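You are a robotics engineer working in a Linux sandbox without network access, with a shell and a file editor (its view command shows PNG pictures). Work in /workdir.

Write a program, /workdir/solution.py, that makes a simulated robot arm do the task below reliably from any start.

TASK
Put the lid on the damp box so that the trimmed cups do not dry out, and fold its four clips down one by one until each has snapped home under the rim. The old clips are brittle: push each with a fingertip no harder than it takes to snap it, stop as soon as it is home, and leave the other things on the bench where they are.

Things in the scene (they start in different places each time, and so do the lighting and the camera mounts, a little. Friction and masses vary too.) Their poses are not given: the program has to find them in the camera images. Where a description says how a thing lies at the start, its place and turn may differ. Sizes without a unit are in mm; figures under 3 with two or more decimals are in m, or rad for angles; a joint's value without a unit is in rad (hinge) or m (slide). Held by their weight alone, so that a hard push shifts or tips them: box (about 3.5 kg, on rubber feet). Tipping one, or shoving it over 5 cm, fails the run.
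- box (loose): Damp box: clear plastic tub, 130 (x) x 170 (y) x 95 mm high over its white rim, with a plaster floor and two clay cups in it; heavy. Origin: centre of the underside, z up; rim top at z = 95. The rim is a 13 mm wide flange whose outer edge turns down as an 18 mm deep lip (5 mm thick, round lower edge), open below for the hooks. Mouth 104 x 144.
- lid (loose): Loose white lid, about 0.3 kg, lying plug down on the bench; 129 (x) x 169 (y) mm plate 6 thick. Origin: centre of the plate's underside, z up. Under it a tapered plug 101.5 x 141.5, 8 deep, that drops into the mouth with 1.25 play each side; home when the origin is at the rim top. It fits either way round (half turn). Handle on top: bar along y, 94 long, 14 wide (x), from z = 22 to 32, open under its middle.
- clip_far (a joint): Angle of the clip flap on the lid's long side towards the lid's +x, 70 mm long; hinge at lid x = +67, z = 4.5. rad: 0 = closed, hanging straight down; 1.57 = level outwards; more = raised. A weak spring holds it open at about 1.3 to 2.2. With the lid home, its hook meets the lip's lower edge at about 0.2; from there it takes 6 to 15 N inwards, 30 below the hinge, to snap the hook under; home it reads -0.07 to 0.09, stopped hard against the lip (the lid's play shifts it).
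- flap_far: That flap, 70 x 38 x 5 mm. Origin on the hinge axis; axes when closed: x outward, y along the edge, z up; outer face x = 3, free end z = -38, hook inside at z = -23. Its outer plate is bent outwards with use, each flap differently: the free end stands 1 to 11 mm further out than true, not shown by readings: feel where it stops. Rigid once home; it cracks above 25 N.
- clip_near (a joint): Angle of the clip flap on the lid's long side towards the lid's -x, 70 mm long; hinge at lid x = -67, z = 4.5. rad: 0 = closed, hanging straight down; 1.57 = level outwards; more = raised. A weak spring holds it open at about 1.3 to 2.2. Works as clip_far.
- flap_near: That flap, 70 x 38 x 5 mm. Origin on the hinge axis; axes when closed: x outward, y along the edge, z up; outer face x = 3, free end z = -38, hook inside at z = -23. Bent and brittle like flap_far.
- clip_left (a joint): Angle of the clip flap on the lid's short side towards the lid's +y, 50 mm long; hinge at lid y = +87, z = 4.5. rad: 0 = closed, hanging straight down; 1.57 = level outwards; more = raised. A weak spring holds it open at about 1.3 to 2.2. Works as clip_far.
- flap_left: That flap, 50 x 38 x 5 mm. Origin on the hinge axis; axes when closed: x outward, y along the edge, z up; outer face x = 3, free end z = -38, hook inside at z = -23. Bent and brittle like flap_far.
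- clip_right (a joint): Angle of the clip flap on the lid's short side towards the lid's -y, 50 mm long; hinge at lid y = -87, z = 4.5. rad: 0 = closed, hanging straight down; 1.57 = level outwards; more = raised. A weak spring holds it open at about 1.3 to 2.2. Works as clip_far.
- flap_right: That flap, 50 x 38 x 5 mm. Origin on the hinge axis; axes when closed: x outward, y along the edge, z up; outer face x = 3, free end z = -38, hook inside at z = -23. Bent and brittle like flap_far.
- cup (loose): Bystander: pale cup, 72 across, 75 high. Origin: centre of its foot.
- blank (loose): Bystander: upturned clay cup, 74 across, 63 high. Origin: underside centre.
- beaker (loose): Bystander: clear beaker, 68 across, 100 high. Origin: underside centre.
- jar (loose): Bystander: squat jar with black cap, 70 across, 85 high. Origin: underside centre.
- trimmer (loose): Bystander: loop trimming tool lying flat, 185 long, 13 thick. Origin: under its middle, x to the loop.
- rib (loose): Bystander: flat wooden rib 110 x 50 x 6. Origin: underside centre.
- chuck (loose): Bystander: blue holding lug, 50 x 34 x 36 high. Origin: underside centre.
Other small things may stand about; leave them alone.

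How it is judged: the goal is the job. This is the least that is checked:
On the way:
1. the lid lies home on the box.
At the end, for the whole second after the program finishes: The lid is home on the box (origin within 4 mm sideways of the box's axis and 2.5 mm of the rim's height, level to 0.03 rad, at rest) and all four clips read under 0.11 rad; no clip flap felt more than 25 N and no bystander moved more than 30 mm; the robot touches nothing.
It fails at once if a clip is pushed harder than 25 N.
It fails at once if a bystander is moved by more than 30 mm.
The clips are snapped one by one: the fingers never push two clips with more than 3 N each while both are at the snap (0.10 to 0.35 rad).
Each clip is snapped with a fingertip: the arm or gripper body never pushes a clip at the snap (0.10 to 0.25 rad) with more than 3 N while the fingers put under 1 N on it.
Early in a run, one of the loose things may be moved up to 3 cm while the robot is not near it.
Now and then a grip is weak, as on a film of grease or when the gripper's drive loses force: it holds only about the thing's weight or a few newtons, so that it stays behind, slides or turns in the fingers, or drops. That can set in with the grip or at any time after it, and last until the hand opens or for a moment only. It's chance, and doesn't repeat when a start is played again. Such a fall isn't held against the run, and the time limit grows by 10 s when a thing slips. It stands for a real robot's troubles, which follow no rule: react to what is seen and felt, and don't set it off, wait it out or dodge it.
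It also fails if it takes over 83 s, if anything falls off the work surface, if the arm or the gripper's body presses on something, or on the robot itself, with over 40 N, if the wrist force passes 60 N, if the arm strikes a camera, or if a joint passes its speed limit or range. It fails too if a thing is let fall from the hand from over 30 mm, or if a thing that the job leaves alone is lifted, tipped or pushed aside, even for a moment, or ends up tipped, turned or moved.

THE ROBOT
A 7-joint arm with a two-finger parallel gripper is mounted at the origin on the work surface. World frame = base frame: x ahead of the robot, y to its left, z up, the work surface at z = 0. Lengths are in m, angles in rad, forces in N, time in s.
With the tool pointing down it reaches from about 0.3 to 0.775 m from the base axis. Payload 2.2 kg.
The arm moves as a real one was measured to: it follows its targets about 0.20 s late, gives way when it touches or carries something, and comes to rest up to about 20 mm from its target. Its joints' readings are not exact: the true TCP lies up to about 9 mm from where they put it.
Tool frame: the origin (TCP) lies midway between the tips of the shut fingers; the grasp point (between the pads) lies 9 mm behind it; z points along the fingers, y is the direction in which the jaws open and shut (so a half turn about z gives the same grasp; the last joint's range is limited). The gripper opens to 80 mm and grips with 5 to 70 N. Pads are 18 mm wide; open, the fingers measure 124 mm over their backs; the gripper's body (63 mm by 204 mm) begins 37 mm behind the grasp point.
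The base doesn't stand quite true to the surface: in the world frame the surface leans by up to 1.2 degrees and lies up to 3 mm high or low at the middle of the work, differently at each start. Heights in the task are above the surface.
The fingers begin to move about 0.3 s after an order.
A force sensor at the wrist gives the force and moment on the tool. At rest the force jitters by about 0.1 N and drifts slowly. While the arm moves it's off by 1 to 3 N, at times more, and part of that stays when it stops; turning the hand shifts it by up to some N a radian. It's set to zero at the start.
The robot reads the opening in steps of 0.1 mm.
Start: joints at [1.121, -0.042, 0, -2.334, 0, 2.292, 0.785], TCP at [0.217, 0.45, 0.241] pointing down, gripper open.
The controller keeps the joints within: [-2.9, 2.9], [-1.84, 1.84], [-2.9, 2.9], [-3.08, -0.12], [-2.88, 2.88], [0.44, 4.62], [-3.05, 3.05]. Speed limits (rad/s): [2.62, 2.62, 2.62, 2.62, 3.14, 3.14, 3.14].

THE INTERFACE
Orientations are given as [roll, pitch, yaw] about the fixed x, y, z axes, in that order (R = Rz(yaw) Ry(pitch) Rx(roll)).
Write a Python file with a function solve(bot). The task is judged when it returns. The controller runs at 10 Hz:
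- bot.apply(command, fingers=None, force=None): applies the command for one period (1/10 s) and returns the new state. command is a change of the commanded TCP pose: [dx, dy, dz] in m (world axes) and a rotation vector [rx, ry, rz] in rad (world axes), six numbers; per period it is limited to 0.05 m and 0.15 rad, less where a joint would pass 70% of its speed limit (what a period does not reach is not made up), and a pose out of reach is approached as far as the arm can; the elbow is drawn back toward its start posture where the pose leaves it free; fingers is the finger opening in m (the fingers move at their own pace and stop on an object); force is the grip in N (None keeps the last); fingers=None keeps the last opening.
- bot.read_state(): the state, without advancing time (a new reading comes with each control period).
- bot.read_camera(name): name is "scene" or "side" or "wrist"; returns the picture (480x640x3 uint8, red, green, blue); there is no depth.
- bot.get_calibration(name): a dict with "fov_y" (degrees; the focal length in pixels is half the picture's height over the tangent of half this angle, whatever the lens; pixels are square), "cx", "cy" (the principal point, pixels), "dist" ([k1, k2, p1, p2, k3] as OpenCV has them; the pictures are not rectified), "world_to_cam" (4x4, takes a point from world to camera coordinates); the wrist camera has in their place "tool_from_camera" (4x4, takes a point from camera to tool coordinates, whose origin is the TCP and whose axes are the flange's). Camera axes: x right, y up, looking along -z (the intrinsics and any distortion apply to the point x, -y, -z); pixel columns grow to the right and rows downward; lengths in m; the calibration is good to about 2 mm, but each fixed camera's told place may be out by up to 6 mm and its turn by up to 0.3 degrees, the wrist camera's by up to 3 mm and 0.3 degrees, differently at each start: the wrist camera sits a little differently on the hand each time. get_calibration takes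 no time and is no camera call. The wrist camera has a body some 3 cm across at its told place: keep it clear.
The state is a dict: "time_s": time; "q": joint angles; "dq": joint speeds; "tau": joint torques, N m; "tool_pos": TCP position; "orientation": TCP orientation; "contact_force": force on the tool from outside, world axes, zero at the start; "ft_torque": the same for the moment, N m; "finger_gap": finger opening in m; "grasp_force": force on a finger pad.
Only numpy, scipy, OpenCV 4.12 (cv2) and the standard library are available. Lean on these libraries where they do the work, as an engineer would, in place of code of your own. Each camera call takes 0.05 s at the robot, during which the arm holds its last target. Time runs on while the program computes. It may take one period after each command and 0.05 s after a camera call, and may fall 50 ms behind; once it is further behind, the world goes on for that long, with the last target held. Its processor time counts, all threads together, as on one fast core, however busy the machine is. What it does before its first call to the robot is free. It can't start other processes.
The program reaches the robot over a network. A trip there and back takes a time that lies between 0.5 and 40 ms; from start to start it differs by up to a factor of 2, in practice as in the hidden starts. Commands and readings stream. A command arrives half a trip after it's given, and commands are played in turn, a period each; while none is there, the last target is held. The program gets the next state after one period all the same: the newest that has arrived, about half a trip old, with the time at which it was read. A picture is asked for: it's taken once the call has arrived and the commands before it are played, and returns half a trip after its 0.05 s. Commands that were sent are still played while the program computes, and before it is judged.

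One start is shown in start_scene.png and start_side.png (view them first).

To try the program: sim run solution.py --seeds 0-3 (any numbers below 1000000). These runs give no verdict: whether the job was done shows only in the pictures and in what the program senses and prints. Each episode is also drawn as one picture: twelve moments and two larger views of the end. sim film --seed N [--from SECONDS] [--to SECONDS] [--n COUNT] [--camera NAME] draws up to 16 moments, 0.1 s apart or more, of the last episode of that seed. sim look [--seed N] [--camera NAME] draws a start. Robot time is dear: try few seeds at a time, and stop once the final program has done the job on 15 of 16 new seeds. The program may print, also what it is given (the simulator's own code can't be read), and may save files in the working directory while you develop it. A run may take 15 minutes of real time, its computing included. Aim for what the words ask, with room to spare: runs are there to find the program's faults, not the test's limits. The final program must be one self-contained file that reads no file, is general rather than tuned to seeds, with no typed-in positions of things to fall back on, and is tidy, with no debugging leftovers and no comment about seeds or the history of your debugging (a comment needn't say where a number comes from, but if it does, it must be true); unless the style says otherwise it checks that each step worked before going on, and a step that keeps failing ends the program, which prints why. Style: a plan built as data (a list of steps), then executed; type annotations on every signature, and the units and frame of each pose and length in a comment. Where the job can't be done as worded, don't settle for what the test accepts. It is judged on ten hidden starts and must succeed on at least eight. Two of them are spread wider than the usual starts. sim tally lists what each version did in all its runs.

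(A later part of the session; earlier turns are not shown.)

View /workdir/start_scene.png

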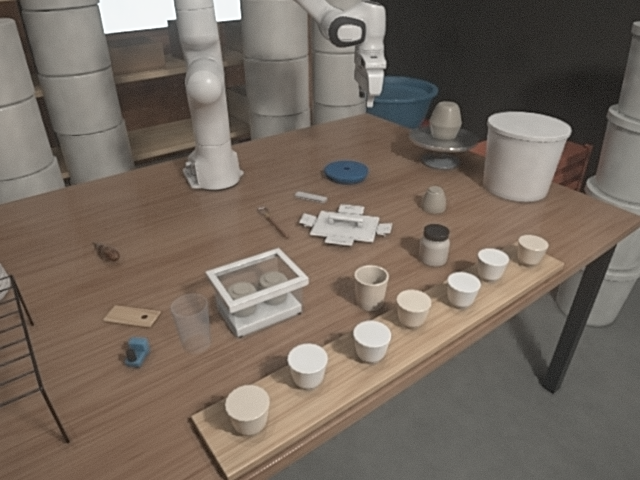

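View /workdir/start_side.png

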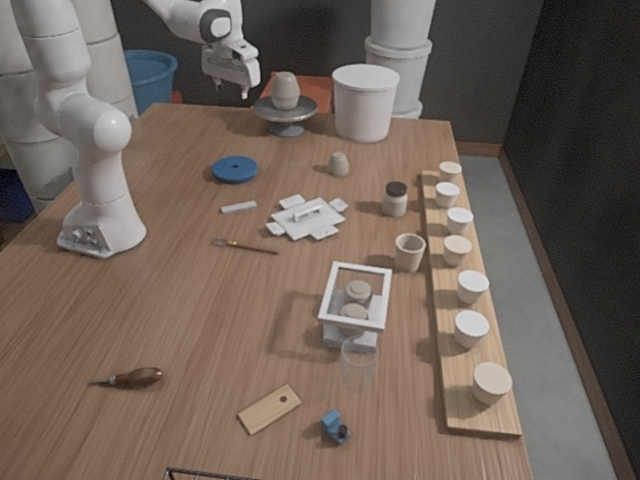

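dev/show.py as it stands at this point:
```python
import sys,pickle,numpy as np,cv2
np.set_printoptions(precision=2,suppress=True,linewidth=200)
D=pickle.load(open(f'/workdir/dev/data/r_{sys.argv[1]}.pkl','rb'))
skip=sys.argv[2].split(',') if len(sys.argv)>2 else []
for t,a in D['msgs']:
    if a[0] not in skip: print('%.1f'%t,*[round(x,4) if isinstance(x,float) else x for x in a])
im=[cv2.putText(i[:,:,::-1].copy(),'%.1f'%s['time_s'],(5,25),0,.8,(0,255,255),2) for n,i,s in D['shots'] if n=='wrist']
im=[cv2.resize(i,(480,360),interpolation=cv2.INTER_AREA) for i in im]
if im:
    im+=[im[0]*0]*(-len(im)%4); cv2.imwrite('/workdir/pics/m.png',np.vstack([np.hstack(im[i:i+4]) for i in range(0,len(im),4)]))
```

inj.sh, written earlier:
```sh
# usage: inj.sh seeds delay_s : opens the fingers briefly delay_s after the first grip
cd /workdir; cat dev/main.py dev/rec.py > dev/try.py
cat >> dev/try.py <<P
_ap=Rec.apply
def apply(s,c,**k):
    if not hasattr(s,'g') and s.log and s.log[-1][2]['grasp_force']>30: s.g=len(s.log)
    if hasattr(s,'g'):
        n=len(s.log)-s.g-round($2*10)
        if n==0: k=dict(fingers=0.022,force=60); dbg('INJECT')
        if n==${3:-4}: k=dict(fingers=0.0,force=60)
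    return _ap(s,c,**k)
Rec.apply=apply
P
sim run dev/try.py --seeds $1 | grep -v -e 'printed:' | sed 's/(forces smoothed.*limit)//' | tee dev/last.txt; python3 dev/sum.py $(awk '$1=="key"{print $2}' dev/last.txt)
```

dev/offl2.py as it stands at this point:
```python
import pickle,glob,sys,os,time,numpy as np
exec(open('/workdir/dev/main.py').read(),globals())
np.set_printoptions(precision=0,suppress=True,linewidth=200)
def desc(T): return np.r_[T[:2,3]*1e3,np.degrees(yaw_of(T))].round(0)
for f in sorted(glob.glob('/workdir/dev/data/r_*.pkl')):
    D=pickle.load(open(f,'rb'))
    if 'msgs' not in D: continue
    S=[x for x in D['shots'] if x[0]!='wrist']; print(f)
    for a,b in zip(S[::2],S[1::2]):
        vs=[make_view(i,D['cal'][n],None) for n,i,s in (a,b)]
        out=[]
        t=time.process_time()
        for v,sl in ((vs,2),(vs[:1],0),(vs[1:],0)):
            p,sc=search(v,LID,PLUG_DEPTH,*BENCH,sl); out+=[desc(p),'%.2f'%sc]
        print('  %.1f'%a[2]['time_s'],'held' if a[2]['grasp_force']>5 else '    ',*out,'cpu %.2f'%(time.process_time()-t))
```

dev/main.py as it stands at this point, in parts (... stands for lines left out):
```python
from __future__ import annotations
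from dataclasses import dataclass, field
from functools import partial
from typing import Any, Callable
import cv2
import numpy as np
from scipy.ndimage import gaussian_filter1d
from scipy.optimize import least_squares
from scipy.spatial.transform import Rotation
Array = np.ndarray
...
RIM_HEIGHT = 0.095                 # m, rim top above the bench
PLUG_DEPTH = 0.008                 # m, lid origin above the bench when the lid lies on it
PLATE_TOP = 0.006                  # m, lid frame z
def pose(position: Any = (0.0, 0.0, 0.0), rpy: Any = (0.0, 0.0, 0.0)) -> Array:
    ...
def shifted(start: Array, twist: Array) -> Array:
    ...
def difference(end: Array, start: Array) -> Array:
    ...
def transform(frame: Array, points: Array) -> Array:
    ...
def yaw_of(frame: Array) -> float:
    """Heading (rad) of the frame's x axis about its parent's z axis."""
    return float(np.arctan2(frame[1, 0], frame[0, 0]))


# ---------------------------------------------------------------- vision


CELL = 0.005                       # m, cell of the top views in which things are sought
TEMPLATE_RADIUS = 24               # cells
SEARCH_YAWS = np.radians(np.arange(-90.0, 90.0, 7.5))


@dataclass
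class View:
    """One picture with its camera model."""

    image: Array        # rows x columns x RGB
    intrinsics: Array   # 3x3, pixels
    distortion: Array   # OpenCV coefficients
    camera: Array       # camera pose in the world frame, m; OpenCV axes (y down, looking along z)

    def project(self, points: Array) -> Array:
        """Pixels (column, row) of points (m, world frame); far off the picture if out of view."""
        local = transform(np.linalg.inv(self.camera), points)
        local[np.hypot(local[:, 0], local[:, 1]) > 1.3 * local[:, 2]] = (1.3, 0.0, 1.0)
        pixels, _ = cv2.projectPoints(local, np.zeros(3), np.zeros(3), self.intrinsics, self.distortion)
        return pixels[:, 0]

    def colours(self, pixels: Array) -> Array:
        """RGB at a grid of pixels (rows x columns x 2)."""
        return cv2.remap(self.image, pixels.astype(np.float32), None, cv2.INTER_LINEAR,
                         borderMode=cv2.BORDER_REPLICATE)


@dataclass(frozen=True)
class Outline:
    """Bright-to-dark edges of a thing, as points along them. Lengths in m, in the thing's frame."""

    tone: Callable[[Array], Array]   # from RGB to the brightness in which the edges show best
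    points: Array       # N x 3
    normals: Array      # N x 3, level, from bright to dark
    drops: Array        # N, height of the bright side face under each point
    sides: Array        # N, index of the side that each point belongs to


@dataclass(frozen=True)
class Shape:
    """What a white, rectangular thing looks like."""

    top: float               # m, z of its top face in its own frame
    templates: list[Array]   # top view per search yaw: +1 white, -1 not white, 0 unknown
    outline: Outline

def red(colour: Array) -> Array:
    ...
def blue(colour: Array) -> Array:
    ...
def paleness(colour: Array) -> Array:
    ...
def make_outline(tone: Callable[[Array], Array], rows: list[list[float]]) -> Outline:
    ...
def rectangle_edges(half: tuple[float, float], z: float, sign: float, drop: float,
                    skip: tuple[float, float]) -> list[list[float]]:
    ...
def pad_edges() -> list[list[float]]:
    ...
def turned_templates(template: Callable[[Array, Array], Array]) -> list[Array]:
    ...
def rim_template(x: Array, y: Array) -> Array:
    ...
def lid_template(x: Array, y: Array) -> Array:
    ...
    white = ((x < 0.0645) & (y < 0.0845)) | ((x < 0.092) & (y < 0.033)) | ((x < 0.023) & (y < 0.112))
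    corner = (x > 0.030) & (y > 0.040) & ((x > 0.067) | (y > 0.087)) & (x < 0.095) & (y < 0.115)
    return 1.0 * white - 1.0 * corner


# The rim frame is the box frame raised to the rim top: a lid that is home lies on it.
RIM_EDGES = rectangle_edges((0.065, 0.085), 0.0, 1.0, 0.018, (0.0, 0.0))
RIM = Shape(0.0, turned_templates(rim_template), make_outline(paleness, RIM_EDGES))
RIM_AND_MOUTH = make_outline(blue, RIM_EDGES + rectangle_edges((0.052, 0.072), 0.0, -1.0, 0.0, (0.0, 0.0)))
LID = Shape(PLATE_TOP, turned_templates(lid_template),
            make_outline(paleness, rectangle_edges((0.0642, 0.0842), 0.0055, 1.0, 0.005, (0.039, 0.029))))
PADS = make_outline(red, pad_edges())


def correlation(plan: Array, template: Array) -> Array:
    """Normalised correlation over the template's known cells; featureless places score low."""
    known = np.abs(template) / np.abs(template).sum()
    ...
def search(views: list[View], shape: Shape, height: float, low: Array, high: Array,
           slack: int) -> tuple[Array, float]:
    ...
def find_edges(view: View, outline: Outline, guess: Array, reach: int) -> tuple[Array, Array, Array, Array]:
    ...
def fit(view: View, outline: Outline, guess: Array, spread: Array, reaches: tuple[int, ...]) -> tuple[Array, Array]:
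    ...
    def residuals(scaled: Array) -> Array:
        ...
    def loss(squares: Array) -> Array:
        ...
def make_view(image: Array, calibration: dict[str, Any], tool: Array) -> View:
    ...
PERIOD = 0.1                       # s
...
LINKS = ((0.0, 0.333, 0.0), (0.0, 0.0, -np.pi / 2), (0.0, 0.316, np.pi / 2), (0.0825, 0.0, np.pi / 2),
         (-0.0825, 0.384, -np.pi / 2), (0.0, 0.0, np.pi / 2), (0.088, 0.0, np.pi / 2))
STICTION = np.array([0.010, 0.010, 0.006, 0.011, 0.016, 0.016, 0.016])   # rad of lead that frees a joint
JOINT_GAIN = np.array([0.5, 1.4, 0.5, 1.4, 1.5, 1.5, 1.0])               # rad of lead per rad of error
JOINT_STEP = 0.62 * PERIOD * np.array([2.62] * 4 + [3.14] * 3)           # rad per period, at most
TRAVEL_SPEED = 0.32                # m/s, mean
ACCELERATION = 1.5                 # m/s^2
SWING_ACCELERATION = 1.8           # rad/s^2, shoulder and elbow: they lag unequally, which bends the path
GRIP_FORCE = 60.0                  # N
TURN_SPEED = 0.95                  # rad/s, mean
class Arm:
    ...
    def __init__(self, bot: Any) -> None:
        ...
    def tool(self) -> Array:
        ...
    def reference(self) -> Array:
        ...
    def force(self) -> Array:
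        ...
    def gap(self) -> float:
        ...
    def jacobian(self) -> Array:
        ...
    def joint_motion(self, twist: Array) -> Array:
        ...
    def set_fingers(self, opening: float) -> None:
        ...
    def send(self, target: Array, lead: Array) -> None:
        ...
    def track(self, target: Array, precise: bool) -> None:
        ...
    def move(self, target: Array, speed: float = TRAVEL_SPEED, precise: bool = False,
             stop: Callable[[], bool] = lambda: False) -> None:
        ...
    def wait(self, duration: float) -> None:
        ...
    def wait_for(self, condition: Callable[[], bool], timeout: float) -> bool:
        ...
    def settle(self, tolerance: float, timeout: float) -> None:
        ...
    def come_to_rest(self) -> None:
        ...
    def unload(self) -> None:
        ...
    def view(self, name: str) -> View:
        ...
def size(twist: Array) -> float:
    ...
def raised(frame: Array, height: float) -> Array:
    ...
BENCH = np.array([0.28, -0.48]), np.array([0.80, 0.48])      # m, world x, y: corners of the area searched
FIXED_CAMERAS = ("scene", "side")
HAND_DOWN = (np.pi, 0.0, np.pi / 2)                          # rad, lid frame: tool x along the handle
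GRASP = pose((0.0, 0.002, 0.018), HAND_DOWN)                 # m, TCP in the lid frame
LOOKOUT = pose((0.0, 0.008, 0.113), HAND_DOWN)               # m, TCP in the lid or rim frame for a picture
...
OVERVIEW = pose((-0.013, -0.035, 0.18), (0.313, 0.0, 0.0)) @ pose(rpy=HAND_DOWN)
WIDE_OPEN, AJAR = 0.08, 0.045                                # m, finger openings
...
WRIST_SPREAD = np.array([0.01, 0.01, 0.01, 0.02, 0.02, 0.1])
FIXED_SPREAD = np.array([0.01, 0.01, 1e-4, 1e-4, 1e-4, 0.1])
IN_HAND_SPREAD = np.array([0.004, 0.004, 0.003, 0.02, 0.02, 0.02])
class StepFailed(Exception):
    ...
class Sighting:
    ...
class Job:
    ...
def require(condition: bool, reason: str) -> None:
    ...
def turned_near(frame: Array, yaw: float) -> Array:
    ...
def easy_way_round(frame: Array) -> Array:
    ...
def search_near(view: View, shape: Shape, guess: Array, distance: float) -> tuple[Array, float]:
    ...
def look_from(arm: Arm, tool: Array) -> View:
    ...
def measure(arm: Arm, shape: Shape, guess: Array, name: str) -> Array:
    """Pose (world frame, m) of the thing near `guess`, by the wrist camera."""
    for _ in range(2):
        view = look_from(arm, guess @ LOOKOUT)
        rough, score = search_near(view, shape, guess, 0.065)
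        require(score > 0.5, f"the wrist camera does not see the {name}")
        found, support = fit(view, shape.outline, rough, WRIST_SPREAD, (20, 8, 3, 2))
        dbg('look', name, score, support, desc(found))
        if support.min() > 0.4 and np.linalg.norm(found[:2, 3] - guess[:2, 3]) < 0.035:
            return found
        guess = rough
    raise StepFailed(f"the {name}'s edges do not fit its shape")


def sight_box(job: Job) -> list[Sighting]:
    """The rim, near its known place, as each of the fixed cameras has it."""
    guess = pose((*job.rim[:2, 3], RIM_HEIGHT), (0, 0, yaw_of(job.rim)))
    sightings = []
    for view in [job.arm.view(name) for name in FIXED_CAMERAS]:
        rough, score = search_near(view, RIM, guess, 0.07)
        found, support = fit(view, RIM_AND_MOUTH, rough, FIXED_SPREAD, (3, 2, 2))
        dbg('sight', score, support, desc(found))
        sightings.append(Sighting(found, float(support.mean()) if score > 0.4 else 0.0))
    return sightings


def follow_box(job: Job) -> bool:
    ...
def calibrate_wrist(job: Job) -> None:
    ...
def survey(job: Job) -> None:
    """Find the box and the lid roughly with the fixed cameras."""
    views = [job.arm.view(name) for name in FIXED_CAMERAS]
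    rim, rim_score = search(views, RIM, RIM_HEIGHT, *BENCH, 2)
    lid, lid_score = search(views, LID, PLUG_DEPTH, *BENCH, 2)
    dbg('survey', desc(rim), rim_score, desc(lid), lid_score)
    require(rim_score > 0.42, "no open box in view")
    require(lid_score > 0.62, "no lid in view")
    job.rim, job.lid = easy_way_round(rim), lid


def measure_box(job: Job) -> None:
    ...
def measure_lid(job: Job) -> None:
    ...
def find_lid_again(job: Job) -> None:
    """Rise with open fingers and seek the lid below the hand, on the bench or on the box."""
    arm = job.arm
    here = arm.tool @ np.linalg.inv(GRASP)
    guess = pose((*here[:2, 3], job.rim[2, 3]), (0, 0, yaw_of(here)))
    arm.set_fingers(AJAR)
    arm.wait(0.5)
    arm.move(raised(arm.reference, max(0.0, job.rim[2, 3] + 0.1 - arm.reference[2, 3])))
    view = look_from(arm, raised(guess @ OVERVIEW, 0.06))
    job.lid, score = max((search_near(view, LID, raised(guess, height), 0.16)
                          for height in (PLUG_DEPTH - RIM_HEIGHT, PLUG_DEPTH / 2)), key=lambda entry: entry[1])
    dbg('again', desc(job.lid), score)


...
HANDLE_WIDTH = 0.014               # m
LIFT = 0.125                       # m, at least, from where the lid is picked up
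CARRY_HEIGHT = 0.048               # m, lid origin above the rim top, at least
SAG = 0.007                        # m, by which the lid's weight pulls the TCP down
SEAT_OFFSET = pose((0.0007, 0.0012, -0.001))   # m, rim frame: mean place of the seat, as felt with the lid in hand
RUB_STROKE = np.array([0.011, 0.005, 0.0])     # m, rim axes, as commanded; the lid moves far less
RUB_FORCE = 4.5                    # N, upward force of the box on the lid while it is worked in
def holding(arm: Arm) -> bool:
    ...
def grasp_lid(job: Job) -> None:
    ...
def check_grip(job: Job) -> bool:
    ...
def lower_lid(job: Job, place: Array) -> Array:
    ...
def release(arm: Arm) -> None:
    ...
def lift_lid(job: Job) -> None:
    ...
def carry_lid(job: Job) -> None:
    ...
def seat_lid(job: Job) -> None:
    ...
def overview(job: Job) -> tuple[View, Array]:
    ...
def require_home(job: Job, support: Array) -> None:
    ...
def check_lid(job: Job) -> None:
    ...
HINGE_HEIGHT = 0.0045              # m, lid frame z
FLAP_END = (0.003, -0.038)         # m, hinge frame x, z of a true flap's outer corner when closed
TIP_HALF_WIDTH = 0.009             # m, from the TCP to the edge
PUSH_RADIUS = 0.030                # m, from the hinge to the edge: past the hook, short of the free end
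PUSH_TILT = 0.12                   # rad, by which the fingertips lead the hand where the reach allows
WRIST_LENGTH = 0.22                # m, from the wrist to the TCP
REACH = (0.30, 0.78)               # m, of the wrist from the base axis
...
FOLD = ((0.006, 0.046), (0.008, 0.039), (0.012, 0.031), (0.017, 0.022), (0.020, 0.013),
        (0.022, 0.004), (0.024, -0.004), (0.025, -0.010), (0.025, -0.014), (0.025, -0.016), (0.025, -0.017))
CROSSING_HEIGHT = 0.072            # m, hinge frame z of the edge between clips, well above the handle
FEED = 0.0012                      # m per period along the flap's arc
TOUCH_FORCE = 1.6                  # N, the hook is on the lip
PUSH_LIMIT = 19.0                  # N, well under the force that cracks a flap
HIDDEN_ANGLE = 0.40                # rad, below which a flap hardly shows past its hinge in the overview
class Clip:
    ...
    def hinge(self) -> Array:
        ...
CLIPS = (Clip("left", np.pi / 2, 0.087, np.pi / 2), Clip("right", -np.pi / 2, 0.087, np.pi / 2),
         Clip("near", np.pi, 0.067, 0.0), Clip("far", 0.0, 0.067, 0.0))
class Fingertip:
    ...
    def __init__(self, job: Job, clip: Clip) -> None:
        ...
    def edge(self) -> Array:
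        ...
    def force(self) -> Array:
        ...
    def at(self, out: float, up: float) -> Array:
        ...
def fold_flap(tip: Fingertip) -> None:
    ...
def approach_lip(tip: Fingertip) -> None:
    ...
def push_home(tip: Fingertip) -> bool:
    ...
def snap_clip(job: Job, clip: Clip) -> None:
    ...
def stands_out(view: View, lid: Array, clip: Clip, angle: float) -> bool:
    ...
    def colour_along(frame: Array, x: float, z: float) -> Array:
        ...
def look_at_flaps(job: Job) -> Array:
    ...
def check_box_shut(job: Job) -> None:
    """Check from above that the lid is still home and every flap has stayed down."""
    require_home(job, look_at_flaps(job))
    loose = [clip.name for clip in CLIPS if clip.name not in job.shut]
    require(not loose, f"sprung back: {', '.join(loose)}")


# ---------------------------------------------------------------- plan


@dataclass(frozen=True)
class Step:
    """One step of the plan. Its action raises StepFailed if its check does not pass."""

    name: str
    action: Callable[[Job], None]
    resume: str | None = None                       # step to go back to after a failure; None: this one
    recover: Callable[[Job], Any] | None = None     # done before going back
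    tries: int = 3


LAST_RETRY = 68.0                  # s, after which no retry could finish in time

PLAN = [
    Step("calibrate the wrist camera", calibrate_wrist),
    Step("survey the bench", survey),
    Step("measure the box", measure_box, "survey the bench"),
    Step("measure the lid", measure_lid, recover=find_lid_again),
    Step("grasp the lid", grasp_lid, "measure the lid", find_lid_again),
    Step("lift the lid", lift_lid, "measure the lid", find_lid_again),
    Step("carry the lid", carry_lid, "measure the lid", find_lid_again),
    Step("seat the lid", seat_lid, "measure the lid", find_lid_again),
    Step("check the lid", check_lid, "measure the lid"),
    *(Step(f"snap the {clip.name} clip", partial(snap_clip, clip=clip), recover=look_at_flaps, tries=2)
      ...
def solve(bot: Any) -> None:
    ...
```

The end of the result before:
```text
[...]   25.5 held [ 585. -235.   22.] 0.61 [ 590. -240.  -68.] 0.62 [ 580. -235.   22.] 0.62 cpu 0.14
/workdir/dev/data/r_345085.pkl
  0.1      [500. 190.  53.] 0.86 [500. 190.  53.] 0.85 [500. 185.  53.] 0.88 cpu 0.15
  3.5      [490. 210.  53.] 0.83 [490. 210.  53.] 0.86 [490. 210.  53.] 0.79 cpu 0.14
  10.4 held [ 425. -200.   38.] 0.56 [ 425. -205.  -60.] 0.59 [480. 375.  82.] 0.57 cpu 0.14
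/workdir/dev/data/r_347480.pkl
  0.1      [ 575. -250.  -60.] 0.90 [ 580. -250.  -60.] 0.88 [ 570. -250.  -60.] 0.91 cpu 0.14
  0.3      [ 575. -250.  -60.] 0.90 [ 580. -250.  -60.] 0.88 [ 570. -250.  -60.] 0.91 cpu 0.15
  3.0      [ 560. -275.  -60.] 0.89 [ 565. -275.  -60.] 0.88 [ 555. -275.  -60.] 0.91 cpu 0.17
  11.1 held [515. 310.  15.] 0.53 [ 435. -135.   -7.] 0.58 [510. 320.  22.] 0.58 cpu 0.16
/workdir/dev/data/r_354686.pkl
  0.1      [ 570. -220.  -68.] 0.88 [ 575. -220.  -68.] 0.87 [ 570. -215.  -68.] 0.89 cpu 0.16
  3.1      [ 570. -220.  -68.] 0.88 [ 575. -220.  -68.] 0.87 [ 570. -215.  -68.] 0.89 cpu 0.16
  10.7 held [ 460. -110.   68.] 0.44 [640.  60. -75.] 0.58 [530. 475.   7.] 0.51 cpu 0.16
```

```bash
cd /workdir && python3 - <<'E'
s=open('dev/main.py').read()
def rep(a,b):
    global s
    assert s.count(a)==1,(a,s.count(a)); s=s.replace(a,b)
rep('''    templates: list[Array]   # top view per search yaw: +1 white, -1 not white, 0 unknown
''','''    templates: list[Array]   # top view per search yaw: +1 white, -1 not white, 0 unknown
    least_score: float       # a template match below this is something else
''')
rep("turned_templates(rim_template), ","turned_templates(rim_template), 0.42, ")
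rep("turned_templates(lid_template),\n","turned_templates(lid_template), 0.65,\n")
rep('require(score > 0.5, f"the wrist','require(score > shape.least_score, f"the wrist')
rep('if score > 0.4 else 0.0','if score > RIM.least_score else 0.0')
rep('rim_score > 0.42','rim_score > RIM.least_score')
rep('lid_score > 0.62','lid_score > LID.least_score')
rep('''seek the lid below the hand, on the bench or on the box."""''','''seek the lid: below the hand, on the bench or the box; else all over the bench."""''')
rep('''    job.lid, score = max((search_near(view, LID, raised(guess, height), 0.16)
                          for height in (PLUG_DEPTH - RIM_HEIGHT, PLUG_DEPTH / 2)), key=lambda entry: entry[1])
    dbg('again', desc(job.lid), score)
''','''    matches = [search_near(view, LID, raised(guess, height), 0.16)
               for height in (PLUG_DEPTH - RIM_HEIGHT, PLUG_DEPTH / 2)]
    if all(score <= LID.least_score for _, score in matches):
        matches = [search([arm.view(name)], LID, PLUG_DEPTH, *BENCH, 0) for name in FIXED_CAMERAS]
    lid, score = max(matches, key=lambda match: match[1])
    dbg('again', desc(lid), score)
    require(score > LID.least_score, "no lid in view")
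    job.lid = lid
''')
rep('Step("seat the lid", seat_lid, "measure the lid", find_lid_again)','Step("seat the lid", seat_lid, "check the lid")')
a=s.index('    index = 0\n'); 
s=s[:a]+'''    index, recover = 0, None
    while index < len(PLAN):
        step = PLAN[index]
        try:
            if recover:
                recover(job)
            step.action(job)
            index, recover = index + 1, None
        except StepFailed as reason:
            failures[step.name] += 1
            print(f"{job.arm.state['time_s']:.1f} s: could not {step.name}: {reason}.")
            if failures[step.name] >= step.tries or job.arm.state["time_s"] > LAST_RETRY:
                print("Giving up.")
                return
            index, recover = names.index(step.resume or step.name), step.recover
    print(f"Done after {job.arm.state['time_s']:.1f} s: the lid is home and all four clips snapped.")
'''
open('dev/main.py','w').write(s)
E
bash dev/inj.sh 15 2.6; bash dev/inj.sh 17 3.5
```

```text
seed 15: ran (68.63 s, 1.65 s of it while the program computed)
  peaks : {'wrist_N': 8.47, 'joint_speed': 0.62}
    14.0 s: could not carry the lid: the lid slipped out of the fingers.
    Done after 67.3 s: the lid is home and all four clips snapped.
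    key 347480 t 67.2583
seed 15 drawn, picture: /workdir/pics/film_33_15.png
1 run
== 347480 rim [array([546. , 274.5, 101.8,   0.3,  -1. , -15.3])]
  rub n 1 first [ 0.9  1.2 -1.2] last [ 0.9  1.2 -1.2]
  16.8 again [550. -25.   8.   0.   0. -45.] 0.8934659361839294
  31.8 lid on rim [ 0.2 -1.6 -1.5 13.7  4.5  0.9] [1.  0.9 1.  1. ]
  left  foldx 23 touch [ 15.5  -2.5 -29.4] stop [  8.4  -2.  -32.2] travel 6.8 peak 5.0 end 5.1 minFz 0.2 n 13 jump 3.1
  right foldx 25 touch [  6.1  -0.1 -29.6] stop [ -0.2   0.1 -31. ] travel 6.3 peak 5.9 end 8.8 minFz 0.4 n 12 jump 3.4
  near  foldx 26 touch [ 16.7  -0.2 -23.2] stop [ 12.   -0.2 -26.1] travel 5.8 peak 4.3 end 7.3 minFz 1.5 n 9 jump 2.8
  [left 0.40 0.64]  [right 0.40 0.67]  [near 0.50 0.66]  [far 0.40 0.65]  67.3 lid on rim [ 0.2 -1.8 -1.3 11.8  0.8  3.2] [1.  1.  0.9 1. ]
  far   foldx 23 touch [ 15.4   2.5 -29.7] stop [  7.8   2.4 -32.9] travel 7.4 peak 6.6 end 6.7 minFz -0.0 n 16 jump 4.0
seed 17: ran (69.69 s, 1.72 s of it while the program computed)
  peaks : {'wrist_N': 7.74, 'joint_speed': 0.55}
    The box has been moved.
    13.8 s: could not seat the lid: the lid slipped out of the fingers.
    15.4 s: could not check the lid: the lid lies askew on the box.
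    Done after 68.4 s: the lid is home and all four clips snapped.
    key 322163 t 68.3
seed 17 drawn, picture: /workdir/pics/film_34_17.png
1 run
== 322163 rim [array([575.1,   4.3, 100.7,   0.3,  -0.3,  -4.3])]
  rub n 63 first [ 0.7  4.6 36.6] last [-0.1 -0.2  0.3]
  10.5 follow [14.8 16.6 -0.  -0.   0.   3.1] 0.8856060606060606 0.8578787878787878
  15.3 lid on rim [-1.   1.5  2.5 36.8 -4.7  0.7] [1. 1. 1. 1.]
  33.3 lid on rim [ -0.3  -3.6  -1.  -12.9   3.5  -5.7] [1. 1. 1. 1.]
  left  foldx 24 touch [ 16.8  -1.1 -24.6] stop [ 11.   -0.9 -27.7] travel 6.6 peak 4.4 end 4.5 minFz 2.0 n 12 jump 3.4
  right foldx 24 touch [ 12.5  -0.2 -27.1] stop [  5.7   0.4 -29.7] travel 7.3 peak 6.7 end 7.0 minFz 1.3 n 16 jump 3.7
  near  foldx 27 touch [  9.   -0.1 -28.9] stop [  3.6  -0.  -30.6] travel 5.5 peak 4.3 end 7.6 minFz 1.3 n 9 jump 2.9
  [left 0.45 0.67]  [right 0.40 0.62]  [near 0.40 0.66]  [far 0.40 0.68]  68.3 lid on rim [ -0.3  -4.2  -1.2 -12.8   2.3  -3.7] [1. 1. 1. 1.]
  far   foldx 23 touch [ 18.7   0.5 -29.3] stop [ 10.5   0.7 -32.8] travel 7.8 peak 6.5 end 6.7 minFz -0.2 n 16 jump 3.5
```

```bash
cd /workdir && python3 dev/show.py 322163 push,near,fold,sight,settle,flaps | cut -c1-170
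```

```text
0.0 pads [ 1.86 -0.81 -1.79] [1.  1.  1.  1.  1.  0.9]
0.0 survey [570.  10.  95.   0.   0.   0.] 0.7518 [ 615.  -225.     8.     0.     0.    22.5] 0.8996
3.2 look box 0.6879 [0.93 1.   1.   0.61] [575.1   4.3 100.7   0.3  -0.3  -4.3]
3.2 follow [ 0.09 -0.    0.    0.   -0.    0.9 ] 0.9233 0.9182
6.2 look lid 0.8889 [1. 1. 1. 1.] [ 615.9 -229.1   10.4   -0.2   -0.3   22.2]
8.8 grasp 0.0135 59.9997 [-0.14 -0.33  1.84]
10.5 in hand [  -0.5    0.    19.2 -180.    -0.    90.2] [ 0.32  1.31 -0.87  2.18  2.4   2.16] [0.6  0.29 0.97 0.  ] [-0.12 -0.51 -2.81] 0.0135 59.9988
10.5 follow [14.84 16.62 -0.   -0.    0.    3.1 ] 0.8856 0.8579
12.8 INJECT
12.9 in hand [ -0.6  -0.1  19.1 179.9   0.2  90.2] [-0.16 -0.06  0.12 -3.13 -3.65 -1.01] [0.62 0.31 0.97 0.  ] [-0.3  -0.22 -2.98] 0.0135 59.9993
13.0 seat 34.7379 [-0.14  3.4  37.82 16.84 27.8   9.36] [ 0.01 -0.15 -2.85] [-0.1  -0.05 -0.01]
13.1 seat 32.0093 [ 0.48  2.98 37.57 14.34 22.95  7.69] [-0.09 -0.13  0.13] [-0.06 -0.01 -0.01]
13.1 rub [ 0.73  4.65 36.56 12.72 23.95  7.49] [0.21 0.09 3.11] [-0.06 -0.01 -0.01]
13.2 rub [ 1.84  3.65 36.18  8.76 16.49  4.74] [ 0.4  -0.15  3.6 ] [-0.07 -0.07 -0.01]
13.3 rub [ 0.98  2.94 34.69  7.07 15.56  3.19] [0.18 0.09 2.92] [-0.07 -0.01 -0.01]
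13.4 rub [ 0.5   2.64 34.03  6.5  15.65  2.64] [ 0.11 -0.    2.88] [-0.07 -0.02 -0.01]
13.5 rub [ 0.78  2.63 34.13  6.58 14.48  2.36] [0.05 0.19 3.4 ] [-0.07 -0.02 -0.01]
13.6 rub [ 1.07  2.67 34.32  6.66 13.64  2.23] [0.01 0.14 3.11] [-0.07  0.   -0.  ]
13.7 rub [ 1.56  2.72 34.65  6.77 12.73  1.95] [0.11 0.44 3.09] [-0.07 -0.01 -0.  ]
15.3 lid on rim [-1.02  1.55  2.47 36.81 -4.7   0.66] [0.98 1.   1.   1.  ]
16.7 look lid 0.8292 [0.74 1.   1.   1.  ] [590.5  23.3 105.6   2.4  -1.3  -3.9]
19.4 grasp 0.0135 59.9842 [-0.77  0.04  1.7 ]
20.8 in hand [  -0.3   -0.9   18.5 -179.8    0.6   90.1] [-1.69  2.18 -0.56  4.98 -9.52 -6.49] [0.6  0.19 0.97 0.  ] [-0.07  0.23 -2.71] 0.0135 59.9833
20.8 follow [-0.01 -0.11  0.    0.    0.   -4.57] 0.8579 0.8233
22.4 in hand [  -0.3   -1.1   18.3 -179.9    1.    90.2] [-0.26  0.01  0.2  -1.78 -5.99 -0.91] [0.57 0.21 0.97 0.  ] [-0.41  0.12 -2.61] 0.0135 59.9843
22.6 seat 36.0476 [-6.88  3.32 39.33 21.9  23.69  7.35] [-0.29  0.19 -2.53] [-0.1  -0.09 -0.  ]
22.7 seat 33.1619 [-6.06  2.46 39.41 18.23 20.12  6.16] [-0.34  0.38 -2.43] [-0.07 -0.06 -0.  ]
22.8 seat 30.6224 [-4.77  0.95 37.96 12.46 15.15  3.8 ] [-0.28  0.56 -2.23] [-0.11 -0.09  0.  ]
22.9 seat 28.3877 [-3.74  0.21 36.04  9.37 11.41  2.79] [-0.52 -0.22 -3.37] [-0.1  -0.05 -0.01]
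23.0 seat 26.4212 [-3.1   0.29 35.01  7.73  8.87  2.31] [ 0.17 -0.19 -2.23] [-0.08 -0.08 -0.01]
23.1 seat 24.6907 [-3.17  0.72 32.02  6.96 10.12  2.95] [-0.24  0.   -2.57] [-0.06 -0.05 -0.01]
23.2 seat 23.1678 [-3.03  1.07 28.3   6.51 10.63  4.08] [ 0.15  0.16 -2.61] [-0.07 -0.06 -0.01]
23.3 seat 21.8277 [-2.89  1.09 24.92  6.39 10.95  4.22] [-0.34  0.18 -2.93] [-0.08 -0.06 -0.  ]
23.4 seat 20.6277 [-2.67  0.85 22.36  6.32 10.71  3.79] [ 0.09  0.28 -2.93] [-0.07 -0.06 -0.  ]
23.5 seat 19.4277 [-2.39  0.49 20.6   6.15  9.95  3.17] [-0.08 -0.27 -2.89] [-0.08 -0.06 -0.  ]
23.6 seat 18.2277 [-1.93  0.24 19.72  5.99  8.07  2.71] [-0.2   0.1  -3.17] [-0.08 -0.03 -0.  ]
23.7 seat 17.0277 [-1.26  0.21 19.73  5.67  5.16  2.46] [ 0.08 -0.21 -3.35] [-0.07 -0.05 -0.01]
23.8 seat 15.8277 [-0.79  0.37 19.83  5.27  2.98  2.26] [-0.03  0.05 -2.52] [-0.07 -0.04 -0.01]
23.9 seat 14.6277 [-0.69  0.61 19.21  4.95  2.61  2.13] [-0.48 -0.09 -2.7 ] [-0.07 -0.05 -0.01]
24.0 seat 13.4277 [-0.91  0.76 17.36  4.76  3.98  1.97] [-0.04  0.23 -2.69] [-0.07 -0.04 -0.01]
24.1 seat 12.2277 [-1.13  0.74 14.82  4.61  5.44  1.88] [-0.38  0.34 -2.85] [-0.07 -0.05 -0.  ]
24.2 seat 11.0277 [-1.21  0.55 12.37  4.39  6.25  1.75] [-0.09 -0.21 -2.95] [-0.06 -0.05 -0.  ]
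24.3 seat 9.8277 [-1.01  0.32 10.7   4.09  5.61  1.56] [-0.27 -0.1  -2.99] [-0.07 -0.05 -0.01]
24.4 seat 8.6277 [-0.55  0.18 10.32  3.74  3.62  1.47] [-0.31 -0.14 -3.1 ] [-0.07 -0.05 -0.01]
24.5 seat 7.4277 [-0.2   0.22 10.44  3.6   2.06  1.23] [-0.19  0.06 -2.89] [-0.07 -0.04 -0.  ]
24.6 seat 6.2277 [-0.2   0.36 10.42  3.52  1.99  0.96] [-0.19 -0.01 -2.56] [-0.06 -0.04 -0.01]
24.7 seat 5.0277 [-0.41  0.53  9.68  3.44  2.99  0.82] [-0.12  0.2  -2.39] [-0.07 -0.05 -0.  ]
24.8 seat 3.8277 [-0.53  0.56  7.73  3.31  3.78  0.7 ] [ 0.18 -0.01 -2.56] [-0.07 -0.04  0.01]
24.9 seat 2.6277 [-0.54  0.46  4.98  3.01  4.16  0.81] [-0.06  0.29 -2.64] [-0.06 -0.05 -0.01]
25.0 seat 1.4277 [-0.4   0.65  2.99  2.67  3.66  0.96] [-1.51  0.42 -0.84] [-0.19  0.14 -0.05]
25.1 seat 0.2277 [-0.18  0.8   2.98  1.79  2.64 -0.45] [-1.96  0.35 -0.3 ] [-0.2   0.26 -0.08]
25.2 seat -0.9723 [-0.18  0.78  2.96  1.58  2.63 -1.26] [-1.98  0.8  -0.11] [-0.15  0.28 -0.07]
25.3 seat -2.1723 [-0.19  0.78  2.95  1.6   2.65 -1.36] [-1.92  0.51 -0.15] [-0.15  0.26 -0.06]
25.4 seat -3.3723 [-0.18  0.83  2.82  1.58  2.5  -1.23] [-2.2   0.88  0.86] [-0.11  0.38 -0.08]
25.4 rub [ 0.32  0.06  1.83  1.39  2.6  -1.25] [-1.93  0.76  3.48] [-0.11  0.38 -0.08]
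25.5 rub [ 0.21  0.06  1.46  1.44  2.1  -1.23] [-3.03  0.62  4.99] [-0.13  0.48 -0.08]
25.6 rub [ 0.17  0.08  1.31  1.49  1.64 -1.21] [-3.52  0.62  5.91] [-0.14  0.55 -0.08]
25.7 rub [ 0.17  0.1   1.31  1.5   1.6  -1.18] [-3.71  0.52  5.92] [-0.14  0.57 -0.08]
25.8 rub [ 0.28  0.1   1.39  1.53  1.37 -1.2 ] [-4.64  0.45  5.58] [-0.16  0.82 -0.09]
25.9 rub [ 0.37  0.15  1.46  1.53  1.22 -1.12] [-6.41  0.15  6.05] [-0.21  1.17 -0.08]
26.0 rub [ 0.38  0.15  1.46  1.55  1.18 -1.12] [-6.47  0.05  6.16] [-0.25  1.2  -0.1 ]
26.1 rub [ 0.36  0.2   1.45  1.48  1.22 -1.11] [-6.49 -0.22  5.81] [-0.31  1.19 -0.09]
26.2 rub [ 0.37  0.2   1.46  1.3   1.18 -1.35] [-6.24 -0.66  5.86] [-0.39  1.18 -0.09]
26.3 rub [ 0.28  0.22  1.39  0.8   1.29 -1.52] [-4.82 -0.96  5.62] [-0.44  0.82 -0.08]
26.4 rub [ 0.14  0.19  1.26  0.07  1.41 -1.72] [-2.88 -1.26  5.52] [-0.5   0.4  -0.08]
26.5 rub [ 0.03  0.26  0.97 -0.41 -0.5  -1.79] [-1.71 -1.33  5.65] [-0.54  0.13 -0.08]
26.6 rub [-0.01  0.29  0.73 -0.54 -4.75 -1.89] [-0.13 -1.58  4.91] [-0.58 -0.19 -0.09]
26.7 rub [-0.04  0.35  0.51 -0.62 -7.96 -1.9 ] [ 0.07 -1.78  4.46] [-0.6  -0.25 -0.1 ]
26.8 rub [ 0.02  0.33  0.52 -0.72 -8.72 -1.96] [-0.41 -2.03  4.54] [-0.58 -0.16 -0.09]
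26.9 rub [ 0.01  0.31  0.53 -0.74 -8.71 -1.96] [-0.23 -1.74  4.3 ] [-0.55 -0.16 -0.09]
27.0 rub [ 0.14  0.31  0.62 -0.74 -8.96 -1.98] [-2.16 -1.49  4.65] [-0.53  0.28 -0.09]
27.1 rub [ 0.29  0.32  0.75 -0.73 -9.29 -1.95] [-4.95 -1.35  5.28] [-0.51  0.88 -0.07]
27.2 rub [ 0.42  0.31  0.87 -0.7  -9.37 -2.03] [-6.35 -1.41  5.13] [-0.47  1.2  -0.07]
27.3 rub [ 0.53  0.31  1.22 -0.86 -8.12 -2.03] [-6.07 -1.27  3.73] [-0.44  1.22 -0.07]
27.4 rub [ 0.55  0.27  1.37 -1.08 -6.2  -2.12] [-6.55 -1.04  3.9 ] [-0.42  1.29 -0.07]
27.5 rub [ 0.55  0.24  1.38 -1.15 -5.83 -2.13] [-6.07 -0.98  3.95] [-0.41  1.21 -0.07]
27.6 rub [ 0.54  0.26  1.39 -1.14 -5.84 -2.11] [-6.04 -1.07  3.93] [-0.42  1.22 -0.07]
27.7 rub [ 0.38  0.24  1.25 -1.15 -5.46 -2.14] [-3.92 -0.97  3.73] [-0.39  0.72 -0.08]
27.8 rub [ 0.23  0.24  1.14 -1.2  -5.18 -2.09] [-1.11 -0.67  3.72] [-0.38  0.12 -0.09]
27.9 rub [ 0.11  0.23  0.95 -1.18 -5.41 -2.11] [ 0.26 -0.67  3.77] [-0.36 -0.13 -0.09]
28.0 rub [-0.05  0.23  0.48 -1.01 -7.12 -2.05] [-0.54 -0.55  5.19] [-0.34 -0.16 -0.09]
28.1 rub [-0.04  0.24  0.38 -0.73 -9.54 -2.03] [-0.02 -0.16  5.  ] [-0.29 -0.25 -0.09]
28.2 rub [ -0.02   0.28   0.35  -0.66 -10.09  -2.01] [-0.51 -0.15  4.76] [-0.26 -0.15 -0.09]
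28.3 rub [ -0.01   0.22   0.36  -0.7  -10.1   -2.05] [-0.53  0.11  4.88] [-0.18 -0.15 -0.09]
28.4 rub [  0.1    0.21   0.44  -0.69 -10.31  -2.13] [-2.47  0.37  5.07] [-0.11  0.27 -0.09]
28.5 rub [  0.27   0.19   0.57  -0.67 -10.64  -2.16] [-5.31  0.74  5.84] [-0.05  0.9  -0.07]
28.6 rub [  0.37   0.18   0.71  -0.69 -10.64  -2.2 ] [-6.5   1.17  5.67] [-0.    1.21 -0.06]
28.7 rub [ 0.54  0.14  1.15 -0.88 -9.37 -2.26] [-5.86  1.13  4.08] [ 0.07  1.19 -0.06]
28.8 rub [ 0.57  0.12  1.32 -1.08 -7.51 -2.31] [-6.42  1.41  3.77] [ 0.11  1.23 -0.07]
28.9 rub [ 0.56  0.11  1.35 -1.13 -7.15 -2.35] [-5.62  1.94  3.72] [ 0.13  1.16 -0.06]
29.0 rub [ 0.55  0.1   1.33 -1.15 -7.1  -2.3 ] [-5.8   1.87  3.58] [ 0.15  1.16 -0.07]
29.1 rub [ 0.42  0.08  1.24 -1.16 -6.87 -2.34] [-3.8   1.96  3.44] [ 0.16  0.67 -0.07]
29.2 rub [ 0.18  0.01  1.04 -1.26 -6.36 -2.4 ] [-1.36  1.77  3.51] [ 0.13  0.15 -0.05]
29.3 rub [-0.04 -0.14  0.79 -1.32 -6.23 -2.61] [-0.54  2.02  4.56] [ 0.16 -0.07 -0.01]
29.4 rub [-0.18 -0.14  0.43 -1.15 -7.97 -2.56] [-0.32  1.9   5.39] [ 0.22 -0.18 -0.02]
29.5 rub [ -0.21  -0.14   0.31  -0.89 -10.44  -2.56] [0.11 1.78 4.85] [ 0.14 -0.27  0.01]
29.6 rub [ -0.19  -0.18   0.3   -0.85 -11.02  -2.58] [-0.33  1.78  5.04] [ 0.16 -0.19  0.01]
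29.7 rub [ -0.18  -0.19   0.3   -0.86 -11.03  -2.64] [-0.03  2.07  5.02] [ 0.2  -0.18  0.  ]
29.8 rub [ -0.05  -0.19   0.41  -0.84 -11.34  -2.64] [-2.32  1.98  5.5 ] [0.22 0.33 0.01]
29.9 rub [  0.26  -0.18   0.65  -0.78 -11.93  -2.7 ] [-3.74  2.53  4.54] [ 0.3   0.67 -0.05]
30.0 rub [  0.44  -0.12   0.82  -0.74 -12.18  -2.65] [-5.3   2.51  4.24] [ 0.32  1.02 -0.05]
30.1 rub [  0.54  -0.13   1.09  -0.9  -10.82  -2.67] [-5.46  2.33  3.84] [ 0.27  1.15 -0.05]
30.2 rub [ 0.54 -0.18  1.18 -1.18 -8.52 -2.71] [-6.35  2.31  4.21] [ 0.26  1.24 -0.05]
30.3 rub [ 0.53 -0.15  1.22 -1.2  -8.1  -2.67] [-6.07  2.13  4.  ] [ 0.25  1.15 -0.06]
30.4 rub [ 0.52 -0.19  1.21 -1.23 -8.07 -2.69] [-5.78  2.16  4.12] [ 0.25  1.15 -0.05]
30.5 rub [ 0.39 -0.2   1.1  -1.24 -7.8  -2.76] [-3.85  2.11  3.94] [ 0.26  0.71 -0.05]
30.6 rub [ 0.2  -0.25  0.95 -1.31 -7.41 -2.78] [-1.54  1.82  3.82] [ 0.16  0.18 -0.05]
30.7 rub [-0.01 -0.24  0.74 -1.3  -7.15 -2.78] [-0.3   1.28  4.  ] [ 0.02 -0.16 -0.03]
30.8 rub [-0.13 -0.26  0.4  -1.18 -8.42 -2.76] [-0.34  1.02  5.16] [ 0.06 -0.19 -0.04]
30.9 rub [ -0.11  -0.2    0.32  -0.95 -10.5   -2.62] [0.15 0.63 4.82] [ 0.   -0.25 -0.04]
33.3 lid on rim [ -0.32  -3.62  -1.02 -12.93   3.52  -5.65] [1.   0.98 1.   1.  ]
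33.3 clip left
40.7 clip right
49.0 clip near
57.5 clip far
68.3 lid on rim [ -0.31  -4.18  -1.16 -12.83   2.29  -3.74] [1. 1. 1. 1.]
```

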